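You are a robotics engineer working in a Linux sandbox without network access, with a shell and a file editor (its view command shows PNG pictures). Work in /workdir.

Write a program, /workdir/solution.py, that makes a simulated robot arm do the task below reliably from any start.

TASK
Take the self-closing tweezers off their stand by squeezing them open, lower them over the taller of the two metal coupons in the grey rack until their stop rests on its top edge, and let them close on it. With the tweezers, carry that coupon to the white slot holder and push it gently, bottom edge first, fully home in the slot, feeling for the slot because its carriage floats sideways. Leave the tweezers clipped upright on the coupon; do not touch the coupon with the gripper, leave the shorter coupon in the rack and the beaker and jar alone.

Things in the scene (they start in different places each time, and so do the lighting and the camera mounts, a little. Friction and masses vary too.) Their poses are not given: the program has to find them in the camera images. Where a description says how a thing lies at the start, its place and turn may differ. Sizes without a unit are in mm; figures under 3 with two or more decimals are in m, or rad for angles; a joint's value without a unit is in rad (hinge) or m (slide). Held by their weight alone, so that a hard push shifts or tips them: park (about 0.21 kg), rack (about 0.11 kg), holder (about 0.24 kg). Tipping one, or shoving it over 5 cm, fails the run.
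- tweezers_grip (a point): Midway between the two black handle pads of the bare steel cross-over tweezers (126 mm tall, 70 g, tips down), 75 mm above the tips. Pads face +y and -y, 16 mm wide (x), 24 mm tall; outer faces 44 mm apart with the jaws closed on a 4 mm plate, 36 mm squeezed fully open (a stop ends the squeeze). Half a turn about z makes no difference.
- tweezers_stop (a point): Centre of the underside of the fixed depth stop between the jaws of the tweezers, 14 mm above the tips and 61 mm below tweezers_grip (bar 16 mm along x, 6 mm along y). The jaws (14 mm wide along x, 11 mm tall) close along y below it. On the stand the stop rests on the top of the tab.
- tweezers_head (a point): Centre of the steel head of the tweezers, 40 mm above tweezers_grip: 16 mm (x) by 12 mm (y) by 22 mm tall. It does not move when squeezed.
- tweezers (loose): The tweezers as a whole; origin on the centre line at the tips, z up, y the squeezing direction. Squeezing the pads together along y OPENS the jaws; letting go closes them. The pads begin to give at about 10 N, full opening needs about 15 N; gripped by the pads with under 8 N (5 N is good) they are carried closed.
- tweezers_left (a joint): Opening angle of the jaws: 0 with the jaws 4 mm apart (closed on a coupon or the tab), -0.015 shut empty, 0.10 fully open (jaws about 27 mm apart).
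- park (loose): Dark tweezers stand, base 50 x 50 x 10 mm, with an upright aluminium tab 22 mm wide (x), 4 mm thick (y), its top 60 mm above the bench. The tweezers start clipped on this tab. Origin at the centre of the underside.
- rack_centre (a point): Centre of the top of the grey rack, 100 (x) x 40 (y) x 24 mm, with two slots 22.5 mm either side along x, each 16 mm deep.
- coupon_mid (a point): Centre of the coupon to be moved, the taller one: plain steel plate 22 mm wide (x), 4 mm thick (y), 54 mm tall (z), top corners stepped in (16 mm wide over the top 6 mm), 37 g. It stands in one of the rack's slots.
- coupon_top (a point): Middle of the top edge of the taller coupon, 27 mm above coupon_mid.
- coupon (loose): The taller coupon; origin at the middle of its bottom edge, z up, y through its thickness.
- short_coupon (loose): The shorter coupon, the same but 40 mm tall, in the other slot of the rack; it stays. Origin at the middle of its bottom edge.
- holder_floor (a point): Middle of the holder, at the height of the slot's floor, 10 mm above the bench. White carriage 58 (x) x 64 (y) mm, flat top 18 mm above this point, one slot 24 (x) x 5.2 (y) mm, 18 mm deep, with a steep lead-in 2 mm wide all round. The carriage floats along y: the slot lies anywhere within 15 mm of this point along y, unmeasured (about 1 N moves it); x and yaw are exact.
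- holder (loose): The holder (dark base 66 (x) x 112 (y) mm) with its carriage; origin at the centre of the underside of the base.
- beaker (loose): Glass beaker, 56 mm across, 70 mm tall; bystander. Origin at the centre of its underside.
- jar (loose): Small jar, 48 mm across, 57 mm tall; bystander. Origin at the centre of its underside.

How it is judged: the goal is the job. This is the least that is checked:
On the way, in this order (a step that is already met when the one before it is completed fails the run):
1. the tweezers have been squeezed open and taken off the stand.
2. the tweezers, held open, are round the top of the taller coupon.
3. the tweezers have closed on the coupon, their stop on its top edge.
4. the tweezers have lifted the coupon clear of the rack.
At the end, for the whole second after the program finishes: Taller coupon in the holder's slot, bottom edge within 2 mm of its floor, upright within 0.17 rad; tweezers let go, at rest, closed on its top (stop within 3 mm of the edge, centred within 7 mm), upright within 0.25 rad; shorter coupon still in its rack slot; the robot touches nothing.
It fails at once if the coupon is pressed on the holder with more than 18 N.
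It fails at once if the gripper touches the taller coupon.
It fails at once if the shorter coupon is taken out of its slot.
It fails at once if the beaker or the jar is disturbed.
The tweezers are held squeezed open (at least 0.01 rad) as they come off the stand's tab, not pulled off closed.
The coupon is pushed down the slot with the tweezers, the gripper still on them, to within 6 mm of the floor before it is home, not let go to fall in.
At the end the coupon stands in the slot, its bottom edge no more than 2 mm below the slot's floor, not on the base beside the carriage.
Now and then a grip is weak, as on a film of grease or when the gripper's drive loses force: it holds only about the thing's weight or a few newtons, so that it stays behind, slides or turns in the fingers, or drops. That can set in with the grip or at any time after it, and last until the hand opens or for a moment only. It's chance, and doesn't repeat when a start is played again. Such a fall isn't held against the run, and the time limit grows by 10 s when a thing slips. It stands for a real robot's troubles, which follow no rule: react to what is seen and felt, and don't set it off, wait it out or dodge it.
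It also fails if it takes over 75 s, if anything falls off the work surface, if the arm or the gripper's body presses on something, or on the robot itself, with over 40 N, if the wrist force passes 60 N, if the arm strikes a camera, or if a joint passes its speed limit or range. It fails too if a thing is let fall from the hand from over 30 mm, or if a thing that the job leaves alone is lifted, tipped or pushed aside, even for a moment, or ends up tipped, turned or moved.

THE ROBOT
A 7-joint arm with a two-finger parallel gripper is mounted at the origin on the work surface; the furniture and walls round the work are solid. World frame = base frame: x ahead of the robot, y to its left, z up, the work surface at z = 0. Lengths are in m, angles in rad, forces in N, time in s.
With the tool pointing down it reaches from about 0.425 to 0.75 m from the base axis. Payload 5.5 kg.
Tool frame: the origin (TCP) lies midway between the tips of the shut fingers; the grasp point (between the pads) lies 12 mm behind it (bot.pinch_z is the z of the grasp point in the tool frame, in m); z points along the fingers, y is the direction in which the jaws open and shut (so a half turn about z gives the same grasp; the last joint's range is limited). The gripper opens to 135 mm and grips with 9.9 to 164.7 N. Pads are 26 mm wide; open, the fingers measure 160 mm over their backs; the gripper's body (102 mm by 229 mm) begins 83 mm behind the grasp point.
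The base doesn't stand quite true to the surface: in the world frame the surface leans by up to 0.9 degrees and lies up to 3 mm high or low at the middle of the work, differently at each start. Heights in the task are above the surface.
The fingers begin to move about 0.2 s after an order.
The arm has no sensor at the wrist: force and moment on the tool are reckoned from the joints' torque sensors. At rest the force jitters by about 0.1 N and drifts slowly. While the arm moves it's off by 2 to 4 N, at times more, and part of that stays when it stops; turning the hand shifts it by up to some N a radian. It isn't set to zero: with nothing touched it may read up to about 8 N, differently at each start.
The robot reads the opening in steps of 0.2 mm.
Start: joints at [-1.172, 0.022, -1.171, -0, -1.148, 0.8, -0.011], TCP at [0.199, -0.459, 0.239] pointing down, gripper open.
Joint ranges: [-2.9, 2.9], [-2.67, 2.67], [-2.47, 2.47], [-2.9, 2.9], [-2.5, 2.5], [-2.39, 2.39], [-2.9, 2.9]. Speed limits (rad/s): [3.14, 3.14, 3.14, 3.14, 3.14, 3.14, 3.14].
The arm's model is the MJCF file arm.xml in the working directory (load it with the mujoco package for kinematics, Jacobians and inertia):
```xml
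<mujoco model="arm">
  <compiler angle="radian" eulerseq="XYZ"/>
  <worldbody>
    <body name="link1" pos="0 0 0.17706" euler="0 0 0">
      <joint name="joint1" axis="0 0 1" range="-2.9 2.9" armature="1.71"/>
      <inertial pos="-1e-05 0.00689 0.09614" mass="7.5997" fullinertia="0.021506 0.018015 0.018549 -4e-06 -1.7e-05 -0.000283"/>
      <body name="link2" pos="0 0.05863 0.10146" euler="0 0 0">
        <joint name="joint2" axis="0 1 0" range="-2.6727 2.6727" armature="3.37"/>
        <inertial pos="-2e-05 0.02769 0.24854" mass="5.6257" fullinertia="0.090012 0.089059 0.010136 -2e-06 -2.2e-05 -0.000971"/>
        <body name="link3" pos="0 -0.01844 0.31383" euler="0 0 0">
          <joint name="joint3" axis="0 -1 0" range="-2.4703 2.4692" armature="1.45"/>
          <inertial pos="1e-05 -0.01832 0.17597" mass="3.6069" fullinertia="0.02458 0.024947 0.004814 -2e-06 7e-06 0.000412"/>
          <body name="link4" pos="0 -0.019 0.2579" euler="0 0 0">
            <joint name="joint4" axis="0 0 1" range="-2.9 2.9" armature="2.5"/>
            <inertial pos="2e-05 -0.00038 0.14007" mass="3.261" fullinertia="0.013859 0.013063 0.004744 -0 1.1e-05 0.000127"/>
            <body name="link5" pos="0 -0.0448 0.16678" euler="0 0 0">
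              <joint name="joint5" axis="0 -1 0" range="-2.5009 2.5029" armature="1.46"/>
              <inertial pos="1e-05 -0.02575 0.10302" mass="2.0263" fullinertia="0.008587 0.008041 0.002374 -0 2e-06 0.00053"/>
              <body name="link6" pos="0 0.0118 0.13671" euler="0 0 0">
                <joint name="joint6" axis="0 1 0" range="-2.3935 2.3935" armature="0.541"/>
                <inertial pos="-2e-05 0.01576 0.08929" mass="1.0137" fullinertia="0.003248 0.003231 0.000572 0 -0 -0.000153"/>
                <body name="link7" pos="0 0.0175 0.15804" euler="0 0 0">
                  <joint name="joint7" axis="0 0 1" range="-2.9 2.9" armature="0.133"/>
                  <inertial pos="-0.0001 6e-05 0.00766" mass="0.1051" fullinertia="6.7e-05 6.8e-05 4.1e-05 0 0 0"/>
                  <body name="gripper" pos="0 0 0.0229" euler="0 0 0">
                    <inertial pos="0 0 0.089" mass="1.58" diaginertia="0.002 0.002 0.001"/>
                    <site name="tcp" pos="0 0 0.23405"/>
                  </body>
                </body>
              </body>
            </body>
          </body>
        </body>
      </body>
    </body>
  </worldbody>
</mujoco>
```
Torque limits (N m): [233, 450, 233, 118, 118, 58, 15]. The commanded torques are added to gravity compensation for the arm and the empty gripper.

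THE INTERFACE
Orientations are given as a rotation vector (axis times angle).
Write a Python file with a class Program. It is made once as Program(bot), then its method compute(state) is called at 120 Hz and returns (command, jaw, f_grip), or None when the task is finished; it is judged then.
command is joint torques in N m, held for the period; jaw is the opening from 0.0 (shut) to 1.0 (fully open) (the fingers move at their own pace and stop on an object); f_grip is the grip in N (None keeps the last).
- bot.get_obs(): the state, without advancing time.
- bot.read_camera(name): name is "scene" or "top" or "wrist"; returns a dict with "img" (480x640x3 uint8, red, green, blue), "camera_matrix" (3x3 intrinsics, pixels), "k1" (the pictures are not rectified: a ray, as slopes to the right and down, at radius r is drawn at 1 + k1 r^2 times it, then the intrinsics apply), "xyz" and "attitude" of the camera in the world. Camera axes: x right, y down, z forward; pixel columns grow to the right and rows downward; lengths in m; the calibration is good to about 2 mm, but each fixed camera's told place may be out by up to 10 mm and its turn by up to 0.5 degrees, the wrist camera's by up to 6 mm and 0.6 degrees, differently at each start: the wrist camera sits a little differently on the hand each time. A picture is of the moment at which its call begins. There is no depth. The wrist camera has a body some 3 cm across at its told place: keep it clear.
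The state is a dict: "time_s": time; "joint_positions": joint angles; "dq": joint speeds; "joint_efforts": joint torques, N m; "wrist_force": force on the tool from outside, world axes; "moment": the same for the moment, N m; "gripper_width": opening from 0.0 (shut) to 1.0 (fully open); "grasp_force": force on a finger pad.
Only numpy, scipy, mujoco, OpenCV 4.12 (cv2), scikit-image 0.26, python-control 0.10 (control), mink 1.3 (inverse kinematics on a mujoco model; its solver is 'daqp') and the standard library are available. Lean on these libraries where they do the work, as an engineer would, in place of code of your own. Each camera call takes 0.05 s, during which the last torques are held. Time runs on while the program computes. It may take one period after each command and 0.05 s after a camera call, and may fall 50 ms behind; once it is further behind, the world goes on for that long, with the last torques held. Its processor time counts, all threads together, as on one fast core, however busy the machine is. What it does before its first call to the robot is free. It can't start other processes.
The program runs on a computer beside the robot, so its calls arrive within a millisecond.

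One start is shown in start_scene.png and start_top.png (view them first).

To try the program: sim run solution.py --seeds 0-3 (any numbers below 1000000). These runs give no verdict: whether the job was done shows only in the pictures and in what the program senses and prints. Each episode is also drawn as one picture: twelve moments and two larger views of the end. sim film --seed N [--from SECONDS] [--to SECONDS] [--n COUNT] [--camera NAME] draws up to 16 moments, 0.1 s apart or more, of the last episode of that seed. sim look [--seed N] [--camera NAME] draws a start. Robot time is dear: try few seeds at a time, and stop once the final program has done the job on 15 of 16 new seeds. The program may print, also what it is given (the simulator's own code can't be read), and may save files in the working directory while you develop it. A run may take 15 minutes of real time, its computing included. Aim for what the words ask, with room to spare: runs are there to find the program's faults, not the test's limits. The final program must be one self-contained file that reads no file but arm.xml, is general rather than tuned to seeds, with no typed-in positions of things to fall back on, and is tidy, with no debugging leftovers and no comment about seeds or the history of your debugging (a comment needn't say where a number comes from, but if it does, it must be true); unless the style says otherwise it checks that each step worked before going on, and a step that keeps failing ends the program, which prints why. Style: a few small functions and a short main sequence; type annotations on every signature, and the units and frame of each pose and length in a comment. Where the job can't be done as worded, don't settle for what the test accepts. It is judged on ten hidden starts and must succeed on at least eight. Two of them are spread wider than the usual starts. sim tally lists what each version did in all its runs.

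View /workdir/start_scene.png

View /workdir/start_top.png

```bash
cd /workdir; ls -la; cat arm.xml | head -5; sim --help; sim run --help; sim look --help; sim film --help; nproc; python -V
```

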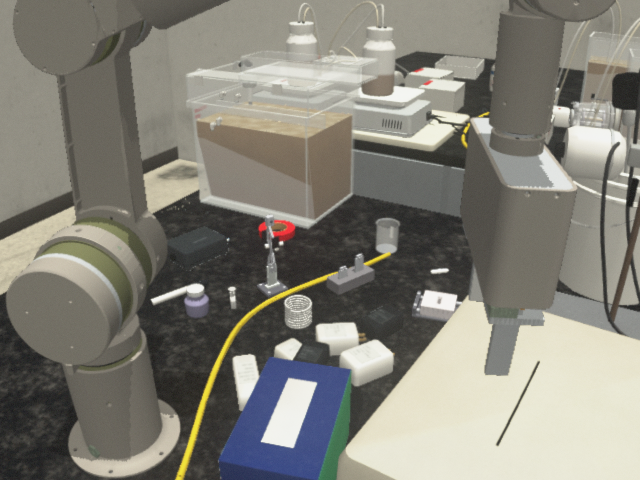

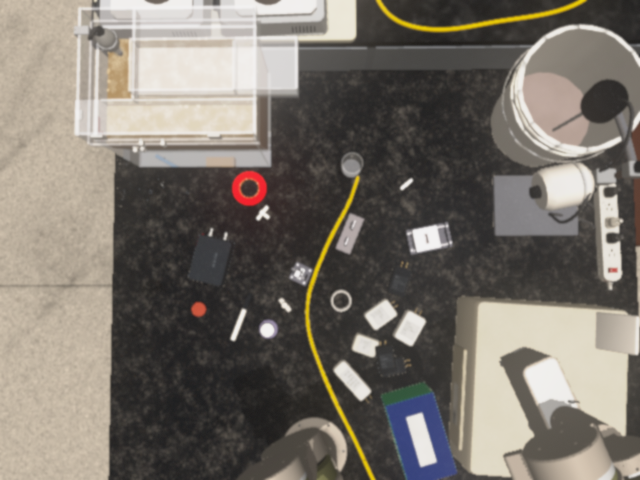

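```text
total 828
drwxr-xr-x  3 agent agent   4096 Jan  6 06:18 .
drwxr-xr-x 23 root  root    4096 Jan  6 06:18 ..
-rw-r--r--  1 agent agent   2418 Jan  1  1970 arm.xml
drwxr-xr-x  2 agent agent   4096 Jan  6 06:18 pics
-rw-r--r--  1 agent agent 466057 Jan  1  1970 start_scene.png
-rw-r--r--  1 agent agent 364420 Jan  1  1970 start_top.png
<mujoco model="arm">
  <compiler angle="radian" eulerseq="XYZ"/>
  <worldbody>
    <body name="link1" pos="0 0 0.17706" euler="0 0 0">
      <joint name="joint1" axis="0 0 1" range="-2.9 2.9" armature="1.71"/>
usage: sim [-h] {run,look,film,tally} ...

positional arguments:
  {run,look,film,tally}

options:
  -h, --help            show this help message and exit
usage: sim run [-h] [--seeds SEEDS] [--film] program

positional arguments:
  program

options:
  -h, --help     show this help message and exit
  --seeds SEEDS
  --film
usage: sim look [-h] [--seed SEED] [--camera CAMERA]

options:
  -h, --help       show this help message and exit
  --seed SEED
  --camera CAMERA
usage: sim film [-h] [--seed SEED] [--from START] [--to STOP] [--n N]
                [--camera CAMERA]

options:
  -h, --help       show this help message and exit
  --seed SEED
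  --from START
  --to STOP
  --n N
  --camera CAMERA
4
Python 3.13.15
```

```bash
cd /workdir; for s in 0 1 2 3 4 5; do sim look --seed $s --camera top; done; sim look --seed 0 --camera wrist; sim look --seed 1; ls pics; sim tally
```

```text
picture: /workdir/pics/look_1.png
picture: /workdir/pics/look_2.png
picture: /workdir/pics/look_3.png
picture: /workdir/pics/look_4.png
picture: /workdir/pics/look_5.png
picture: /workdir/pics/look_6.png
picture: /workdir/pics/look_7.png
picture: /workdir/pics/look_8.png
look_1.png
look_2.png
look_3.png
look_4.png
look_5.png
look_6.png
look_7.png
look_8.png
no runs yet
```

```bash
cd /workdir; python -c "
import cv2,numpy as np
I=[cv2.imread(f'pics/look_{i}.png') for i in range(1,9)]
print([i.shape for i in I])
cv2.imwrite('m.png',np.vstack([np.hstack(I[0:3]),np.hstack(I[3:6])]))
cv2.imwrite('m2.png',np.hstack(I[6:8]))
"
```

View /workdir/m.png

View /workdir/m2.png

```text
[(480, 640, 3), (480, 640, 3), (480, 640, 3), (480, 640, 3), (480, 640, 3), (480, 640, 3), (480, 640, 3), (480, 640, 3)]
```

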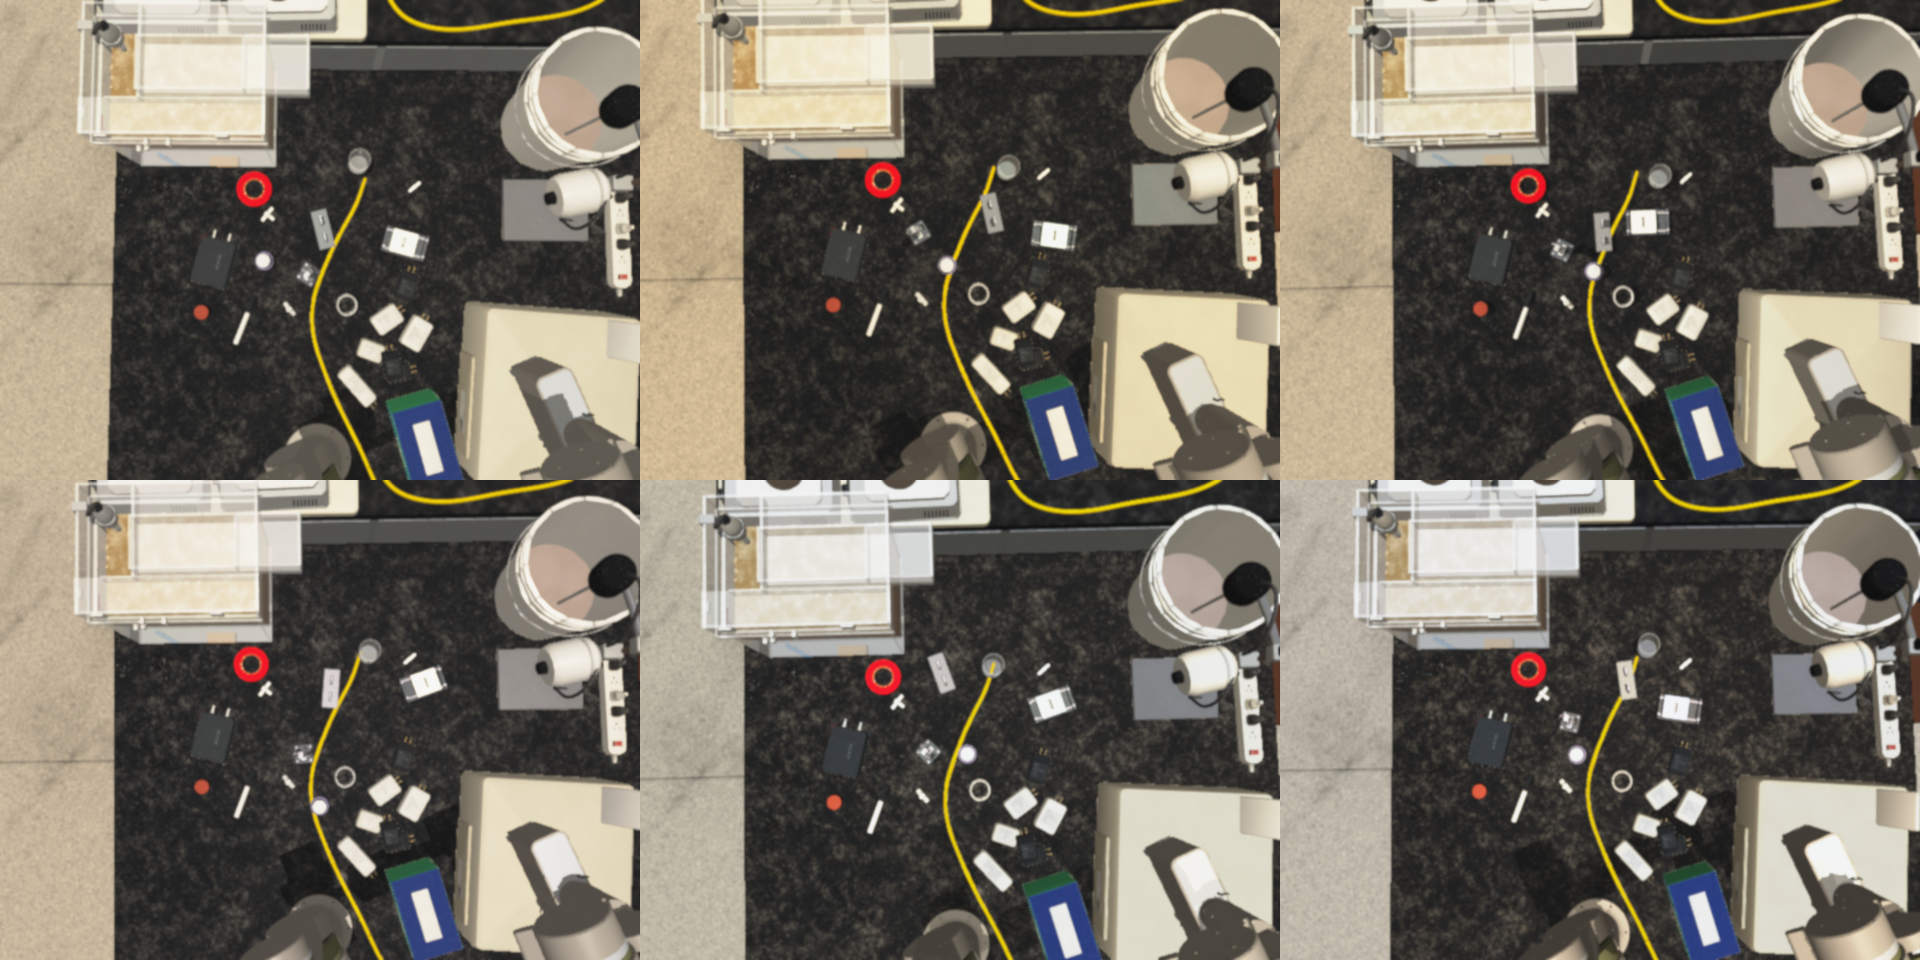

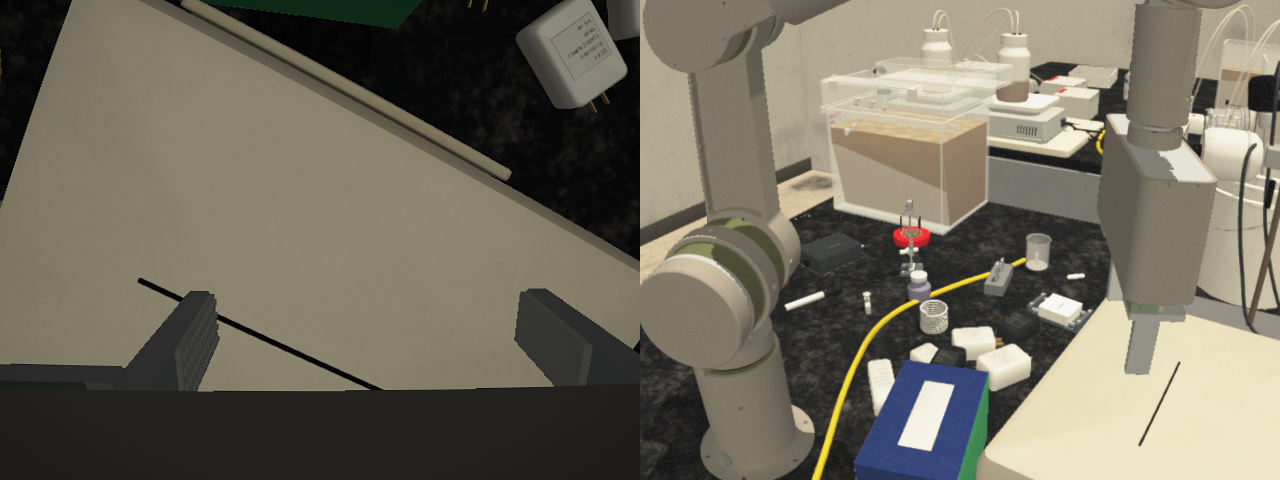

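```bash
cd /workdir; mkdir -p dev data; cat > dev/p0.py <<'E'
import numpy as np, mujoco, pickle
np.set_printoptions(precision=4,suppress=True)
class Program:
    def __init__(s,bot): s.bot=bot; s.n=0
    def compute(s,st):
        if s.n==0:
            print(st, s.bot.pinch_z, [a for a in dir(s.bot) if not a.startswith('_')])
            D={}
            for n in ('scene','top','wrist'):
                c=s.bot.read_camera(n); D[n]=c; print(n,{k:v for k,v in c.items() if k!='img'})
            D['st']=st
            pickle.dump(D,open('/workdir/data/p0.pkl','wb'))
        s.n+=1
        if s.n>12: print(st); return None
        return np.zeros(7),1.0,None
E
sim run dev/p0.py --seeds 0
python -c "
import pickle,mujoco,numpy as np
from scipy.spatial.transform import Rotation as R
np.set_printoptions(precision=4,suppress=True)
D=pickle.load(open('data/p0.pkl','rb'))
m=mujoco.MjModel.from_xml_path('arm.xml');d=mujoco.MjData(m);d.qpos[:]=D['st']['joint_positions'];mujoco.mj_forward(m,d)
Rt=d.site_xmat[0].reshape(3,3);p=d.site_xpos[0];print(p,Rt)
c=D['wrist'];print(Rt.T@(c['xyz']-p));print(Rt.T@R.from_rotvec(c['attitude']).as_matrix())
for n in ('top','scene'):print(R.from_rotvec(D[n]['attitude']).as_matrix())
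"
```

```text
seed 0: ran (1.55 s)
  peaks (forces smoothed over 0.04 s; joint_speed as a share of its limit): {'wrist_N': 0.09, 'joint_speed': 0.0}
  printed:
    {'time_s': 0.0, 'joint_positions': array([-1.1724,  0.023 , -1.1715,  0.0001, -1.1482,  0.8001, -0.0113]), 'dq': array([-0.0006, -0.0003, -0.0005, -0.    ,  0.0003,  0.001 ,  0.0001]), 'joint_efforts': array([ -1.3013, -41.1822,  40.965 ,  -2.9151,   4.6497,  -0.2586,
            -0.0429]), 'wrist_force': array([ 1.9235,  1.5305, -2.4253]), 'moment': array([ 0.273 , -0.4463, -0.066 ]), 'grasp_force': 0.0, 'gripper_width': 0.9998150340337378} -0.0115 ['Unreachable', 'get_obs', 'pinch_z', 'read_camera']
    scene {'camera_matrix': array([[582.921 ,   0.    , 311.3231],
           [  0.    , 582.921 , 233.6997],
           [  0.    ,   0.    ,   1.    ]]), 'k1': -0.17104487307301192, 'xyz': array([-0.4123, -0.5831,  0.6232]), 'attitude': array([-1.7622,  1.0783, -0.6367])}
    top {'camera_matrix': array([[545.0578,   0.    , 323.3942],
           [  0.    , 545.0578, 240.2577],
           [  0.    ,   0.    ,   1.    ]]), 'k1': 0.00010767208123015785, 'xyz': array([ 0.4862, -0.022 ,  1.4343]), 'attitude': array([-2.1906,  2.1914, -0.0503])}
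    wrist {'camera_matrix': array([[464.1638,   0.    , 320.6203],
           [  0.    , 464.1638, 244.6398],
           [  0.    ,   0.    ,   1.    ]]), 'k1': -0.06836012251473973, 'xyz': array([ 0.1479, -0.3905,  0.432 ]), 'attitude': array([2.8229, 0.5864, 0.0781])}
    {'time_s': 0.25, 'joint_positions': array([-1.1724,  0.023 , -1.1715,  0.0001, -1.1482,  0.8002, -0.0114]), 'dq': array([-0.0003,  0.0004,  0.0001, -0.0007,  0.    ,  0.0003,  0.    ]), 'joint_efforts': array([ -1.1643, -41.8582,  41.189 ,  -2.776 ,   4.4839,  -0.1287,
            -0.0426]), 'wrist_force': array([ 1.7232,  0.9821, -2.2834]), 'moment': array([ 0.1988, -0.4076, -0.0332]), 'grasp_force': 0.0, 'gripper_width': 0.9998150340337378}
seed 0 drawn, picture: /workdir/pics/film_1_0.png
1 run
[ 0.1991 -0.4583  0.238 ] [[-0.3984  0.9172 -0.0004]
 [ 0.9172  0.3984  0.0011]
 [ 0.0012  0.0001 -1.    ]]
[ 0.0828 -0.0199 -0.1939]
[[-0.     -0.9653 -0.2611]
 [ 1.     -0.0001  0.0002]
 [-0.0003 -0.2611  0.9653]]
[[-0.0002 -0.9986  0.0531]
 [-1.      0.0005  0.0071]
 [-0.0072 -0.0531 -0.9986]]
[[ 0.4775 -0.3886  0.7881]
 [-0.8777 -0.1698  0.4481]
 [-0.0403 -0.9056 -0.4221]]
```

```bash
cd /workdir; cat > dev/base.py <<'E'
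import numpy as np, mujoco, pickle, cv2
from scipy.spatial.transform import Rotation as Rot
np.set_printoptions(precision=4,suppress=True,linewidth=160)
DT=1/120
def down(yaw,tilt=0.0,roll=0.0):
    return Rot.from_euler('ZYX',[yaw,tilt,roll]).as_matrix()@np.diag([-1.,1,-1])
class Base:
    def __init__(s,bot):
        s.bot=bot; s.m=mujoco.MjModel.from_xml_path('arm.xml'); s.d=mujoco.MjData(s.m)
        s.m.opt.gravity[:]=0
        s.g=None; s.log=[]; s.pics=[]; s.jaw=1.0; s.f=20.; s.I=np.zeros(7); s.tag=''
    def fk(s,q):
        s.d.qpos[:]=q; mujoco.mj_kinematics(s.m,s.d); mujoco.mj_comPos(s.m,s.d)
        J=np.zeros((6,7)); mujoco.mj_jacSite(s.m,s.d,J[:3],J[3:],0)
        return s.d.site_xpos[0].copy(), s.d.site_xmat[0].reshape(3,3).copy(), J
    def ik(s,p,R,q):
        q=q.copy()
        for i in range(3):
            pp,RR,J=s.fk(q)
            e=np.r_[p-pp,Rot.from_matrix(R@RR.T).as_rotvec()]
            J=np.vstack([J,np.eye(7)[3]]); 
            q+=np.linalg.solve(J,np.r_[e,-q[3]])
        return q
    def move(s,p,R,T):
        p0,R0=s.p.copy(),s.R.copy(); w=Rot.from_matrix(R@R0.T).as_rotvec(); t0=s.st['time_s']; p=np.array(p)
        while True:
            u=min(1,(s.st['time_s']-t0)/T); a=u**3*(10-15*u+6*u*u)
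            s.p=p0+a*(p-p0); s.R=Rot.from_rotvec(a*w).as_matrix()@R0
            yield
            if u>=1: break
    def wait(s,T):
        t0=s.st['time_s']
        while s.st['time_s']-t0<T: yield
    def snap(s,n='wrist'):
        st=s.bot.get_obs(); c=s.bot.read_camera(n); c=dict(c); c['q']=st['joint_positions']; c['name']=n; c['t']=st['time_s'];c['w']=st['gripper_width']; s.pics.append(c); return c
    def compute(s,st):
        s.st=st; q=st['joint_positions']; dq=st['dq']
        if s.g is None:
            s.qd=q.copy(); s.vd=np.zeros(7); s.p,s.R,_=s.fk(q); s.g=s.main(); s.t=st['time_s']-DT
        try: next(s.g)
        except StopIteration:
            pickle.dump(dict(log=s.log,pics=s.pics),open(f'/workdir/data/{s.name}.pkl','wb')); return None
        dt=max(st['time_s']-s.t,DT); s.t=st['time_s']
        qd=s.ik(s.p,s.R,s.qd); vd=(qd-s.qd)/dt; ad=(vd-s.vd)/dt; s.qd,s.vd=qd,vd
        s.d.qpos[:]=q; s.d.qvel[:]=dq; mujoco.mj_forward(s.m,s.d)
        M=np.zeros((7,7)); mujoco.mj_fullM(s.m,M,s.d.qM) if hasattr(s.d,'qM') else mujoco.mj_fullM(s.m,s.d,M)
        w=np.array([25,25,25,25,25,30,35.]); e=qd-q
        s.I+=DT*e*w**2*5
        tau=M@(np.clip(ad,-20,20)+w*w*e+1.7*w*(vd-dq)+s.I)+s.d.qfrc_bias
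        s.log.append(dict(st,qd=qd,tau=tau,pd=s.p.copy(),p=s.d.site_xpos[0].copy(),jaw=s.jaw,f=s.f,tag=s.tag))
        return tau,s.jaw,s.f
E
cat > dev/e1_body.py <<'E'
class Program(Base):
    name='e1'
    def main(s):
        s.snap('top'); yield; s.snap('scene'); yield
        yield from s.move(s.p+[0.02,0.02,0.08],s.R,0.7)
        yield from s.move([0.55,-0.1,0.32],down(0),2.0)
        V=[([0.55,-0.1,0.32],0,0),([0.55,-0.1,0.32],0.8,0),([0.55,-0.1,0.32],-0.8,0),
           ([0.50,0.03,0.21],0,0),([0.46,0.03,0.21],0,-0.4),([0.50,0.03,0.21],1.0,0),([0.47,0.0,0.21],1.0,-0.4),
           ([0.61,0.0,0.2],0.2,0),([0.61,0.0,0.12],0.2,0),([0.59,-0.04,0.12],1.4,-0.4),([0.57,-0.225,0.12],-0.2,0),([0.57,-0.225,0.07],-0.2,0)]
        for p,y,t in V:
            yield from s.move(p,down(y,t),1.3); yield from s.wait(0.3); s.snap(); yield from s.wait(0.1)
        yield from s.move([0.57,-0.225,0.2],s.R,1.0)
        s.jaw=0.33; yield from s.wait(1.5); s.snap()
        s.jaw=0.0; yield from s.wait(1.0); s.snap()
        yield from s.move([0.57,-0.225,0.17],s.R,2.0)
        yield from s.wait(0.5)
E
cat dev/base.py dev/e1_body.py > dev/e1.py; python -c "import mujoco;print(mujoco.__version__, mujoco.mj_fullM.__doc__)"
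cat > dev/fake.py <<'E'
import sys,mujoco,numpy as np,importlib.util
sp=importlib.util.spec_from_file_location('p',sys.argv[1]);P=importlib.util.module_from_spec(sp);sp.loader.exec_module(P)
m=mujoco.MjModel.from_xml_path('arm.xml');m.opt.gravity[:]=0;m.opt.timestep=1/480;d=mujoco.MjData(m);d.qpos[:]=[-1.172, 0.022, -1.171, -0, -1.148, 0.8, -0.011]
class B:
    def get_obs(s): return dict(time_s=d.time,joint_positions=d.qpos.copy(),dq=d.qvel.copy(),gripper_width=1,wrist_force=np.zeros(3),grasp_force=0)
    def read_camera(s,n):
        mujoco.mj_step(m,d,24);print(d.qpos.round(2),d.site_xpos[0].round(3)); return {}
b=B();p=P.Program(b);mx=0
while (r:=p.compute(b.get_obs())) is not None:
    d.qfrc_applied[:]=r[0];mujoco.mj_step(m,d,4);mx=np.maximum(mx,abs(d.qvel))
print(mx,d.time)
E
python dev/fake.py dev/e1.py
```

```text
3.10.0 mj_fullM(m: mujoco._structs.MjModel, d: mujoco._structs.MjData, dst: typing.Annotated[numpy.typing.NDArray[numpy.float64], "[m, n]", "flags.writeable", "flags.c_contiguous"]) -> None

Convert sparse inertia matrix into full (i.e. dense) matrix.

[-1.17  0.02 -1.17  0.   -1.15  0.8  -0.01] [ 0.199 -0.459  0.239]
Traceback (most recent call last):
  File "/workdir/dev/fake.py", line 9, in <module>
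    while (r:=p.compute(b.get_obs())) is not None:
              ~~~~~~~~~^^^^^^^^^^^^^
  File "/workdir/dev/e1.py", line 46, in compute
    M=np.zeros((7,7)); mujoco.mj_fullM(s.m,M,s.d.qM) if hasattr(s.d,'qM') else mujoco.mj_fullM(s.m,s.d,M)
                       ~~~~~~~~~~~~~~~^^^^^^^^^^^^^^
TypeError: mj_fullM(): incompatible function arguments. The following argument types are supported:
    1. (m: mujoco._structs.MjModel, d: mujoco._structs.MjData, dst: typing.Annotated[numpy.typing.NDArray[numpy.float64], "[m, n]", "flags.writeable", "flags.c_contiguous"]) -> None

Invoked with: <mujoco._structs.MjModel object at 0x7fe0b274dbb0>, array([[0., 0., 0., 0., 0., 0., 0.],
       [0., 0., 0., 0., 0., 0., 0.],
       [0., 0., 0., 0., 0., 0., 0.],
       [0., 0., 0., 0., 0., 0., 0.],
       [0., 0., 0., 0., 0., 0., 0.],
       [0., 0., 0., 0., 0., 0., 0.],
       [0., 0., 0., 0., 0., 0., 0.]]), array([ 3.5315,  7.1943, -0.1451,  3.3157, -2.0558,  0.0046,  2.8206, -0.0855,  0.1084,  0.5169,  1.7732, -0.0057,  0.3303, -0.0392,  0.0032,  0.6724, -0.1823,
       -0.0031, -0.0987, -0.069 ,  0.003 ,  0.134 , -0.    ,  0.    , -0.0004,  0.    ,  0.    , -0.001 ])
```

```bash
cd /workdir; sed -i "s/mujoco.mj_fullM(s.m,M,s.d.qM) if hasattr(s.d,'qM') else //" dev/base.py; cat dev/base.py dev/e1_body.py > dev/e1.py; python dev/fake.py dev/e1.py
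```

```text
[-1.17  0.02 -1.17  0.   -1.15  0.8  -0.01] [ 0.199 -0.459  0.239]
[-1.17  0.02 -1.17  0.   -1.15  0.8  -0.01] [ 0.199 -0.459  0.239]
WARNING: Nan, Inf or huge value in QACC at DOF 1. The simulation is unstable. Time = 0.1250.

Traceback (most recent call last):
  File "/workdir/dev/fake.py", line 9, in <module>
    while (r:=p.compute(b.get_obs())) is not None:
              ~~~~~~~~~^^^^^^^^^^^^^
  File "/workdir/dev/e1.py", line 44, in compute
    qd=s.ik(s.p,s.R,s.qd); vd=(qd-s.qd)/dt; ad=(vd-s.vd)/dt; s.qd,s.vd=qd,vd
  File "/workdir/dev/e1.py", line 22, in ik
    q+=np.linalg.solve(J,np.r_[e,-q[3]])
       ~~~~~~~~~~~~~~~^^^^^^^^^^^^^^^^^^
numpy.linalg.LinAlgError: Singular matrix
```

```bash
cd /workdir; python - <<'E'
s=open('dev/base.py').read()
s=s.replace("""            J=np.vstack([J,np.eye(7)[3]]); 
            q+=np.linalg.solve(J,np.r_[e,-q[3]])
""","""            q+=J.T@np.linalg.solve(J@J.T+1e-6*np.eye(6),e)
""")
open('dev/base.py','w').write(s)
E
cat dev/base.py dev/e1_body.py > dev/e1.py; python dev/fake.py dev/e1.py
```

```text
[-1.17  0.02 -1.17  0.   -1.15  0.8  -0.01] [ 0.199 -0.459  0.239]
[-1.17  0.02 -1.17  0.   -1.15  0.8  -0.01] [ 0.199 -0.459  0.239]
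[-0.19  0.24 -0.79 -0.   -1.04  1.07 -0.19] [ 0.55 -0.1   0.32]
[-0.19  0.24 -0.79  0.   -1.04  1.07 -0.99] [ 0.55 -0.1   0.32]
[-0.19  0.24 -0.79  0.   -1.04  1.07  0.61] [ 0.55 -0.1   0.32]
[ 0.05  0.02 -1.24  0.   -1.14  0.75  0.05] [0.5  0.03 0.21]
[ 0.1  -0.62 -1.8  -0.04 -1.25  0.31  0.09] [0.46 0.03 0.21]
[ 0.05  0.02 -1.24  0.   -1.14  0.75 -0.95] [0.5  0.03 0.21]
[-0.49 -0.27 -1.56  0.41 -1.23  0.56 -1.38] [0.47 0.   0.21]
[-0.01  0.32 -0.95  0.   -0.99  0.88 -0.21] [ 0.61 -0.    0.2 ]
[-0.01  0.32 -1.12  0.   -0.97  0.74 -0.21] [0.61 0.   0.12]
[-0.43  0.3  -1.2   0.39 -1.02  0.72 -1.78] [ 0.59 -0.04  0.12]
[-0.39  0.32 -1.11  0.   -0.96  0.75 -0.19] [ 0.57  -0.225  0.12 ]
[-0.39  0.34 -1.19  0.   -0.94  0.67 -0.19] [ 0.57  -0.225  0.07 ]
[-0.39  0.33 -0.95 -0.   -0.98  0.89 -0.19] [ 0.57  -0.225  0.2  ]
[-0.39  0.33 -0.95  0.   -0.98  0.89 -0.19] [ 0.57  -0.225  0.2  ]
[0.9416 0.9438 0.9477 0.6591 0.3359 0.6569 2.3771] 29.533333333343354
```

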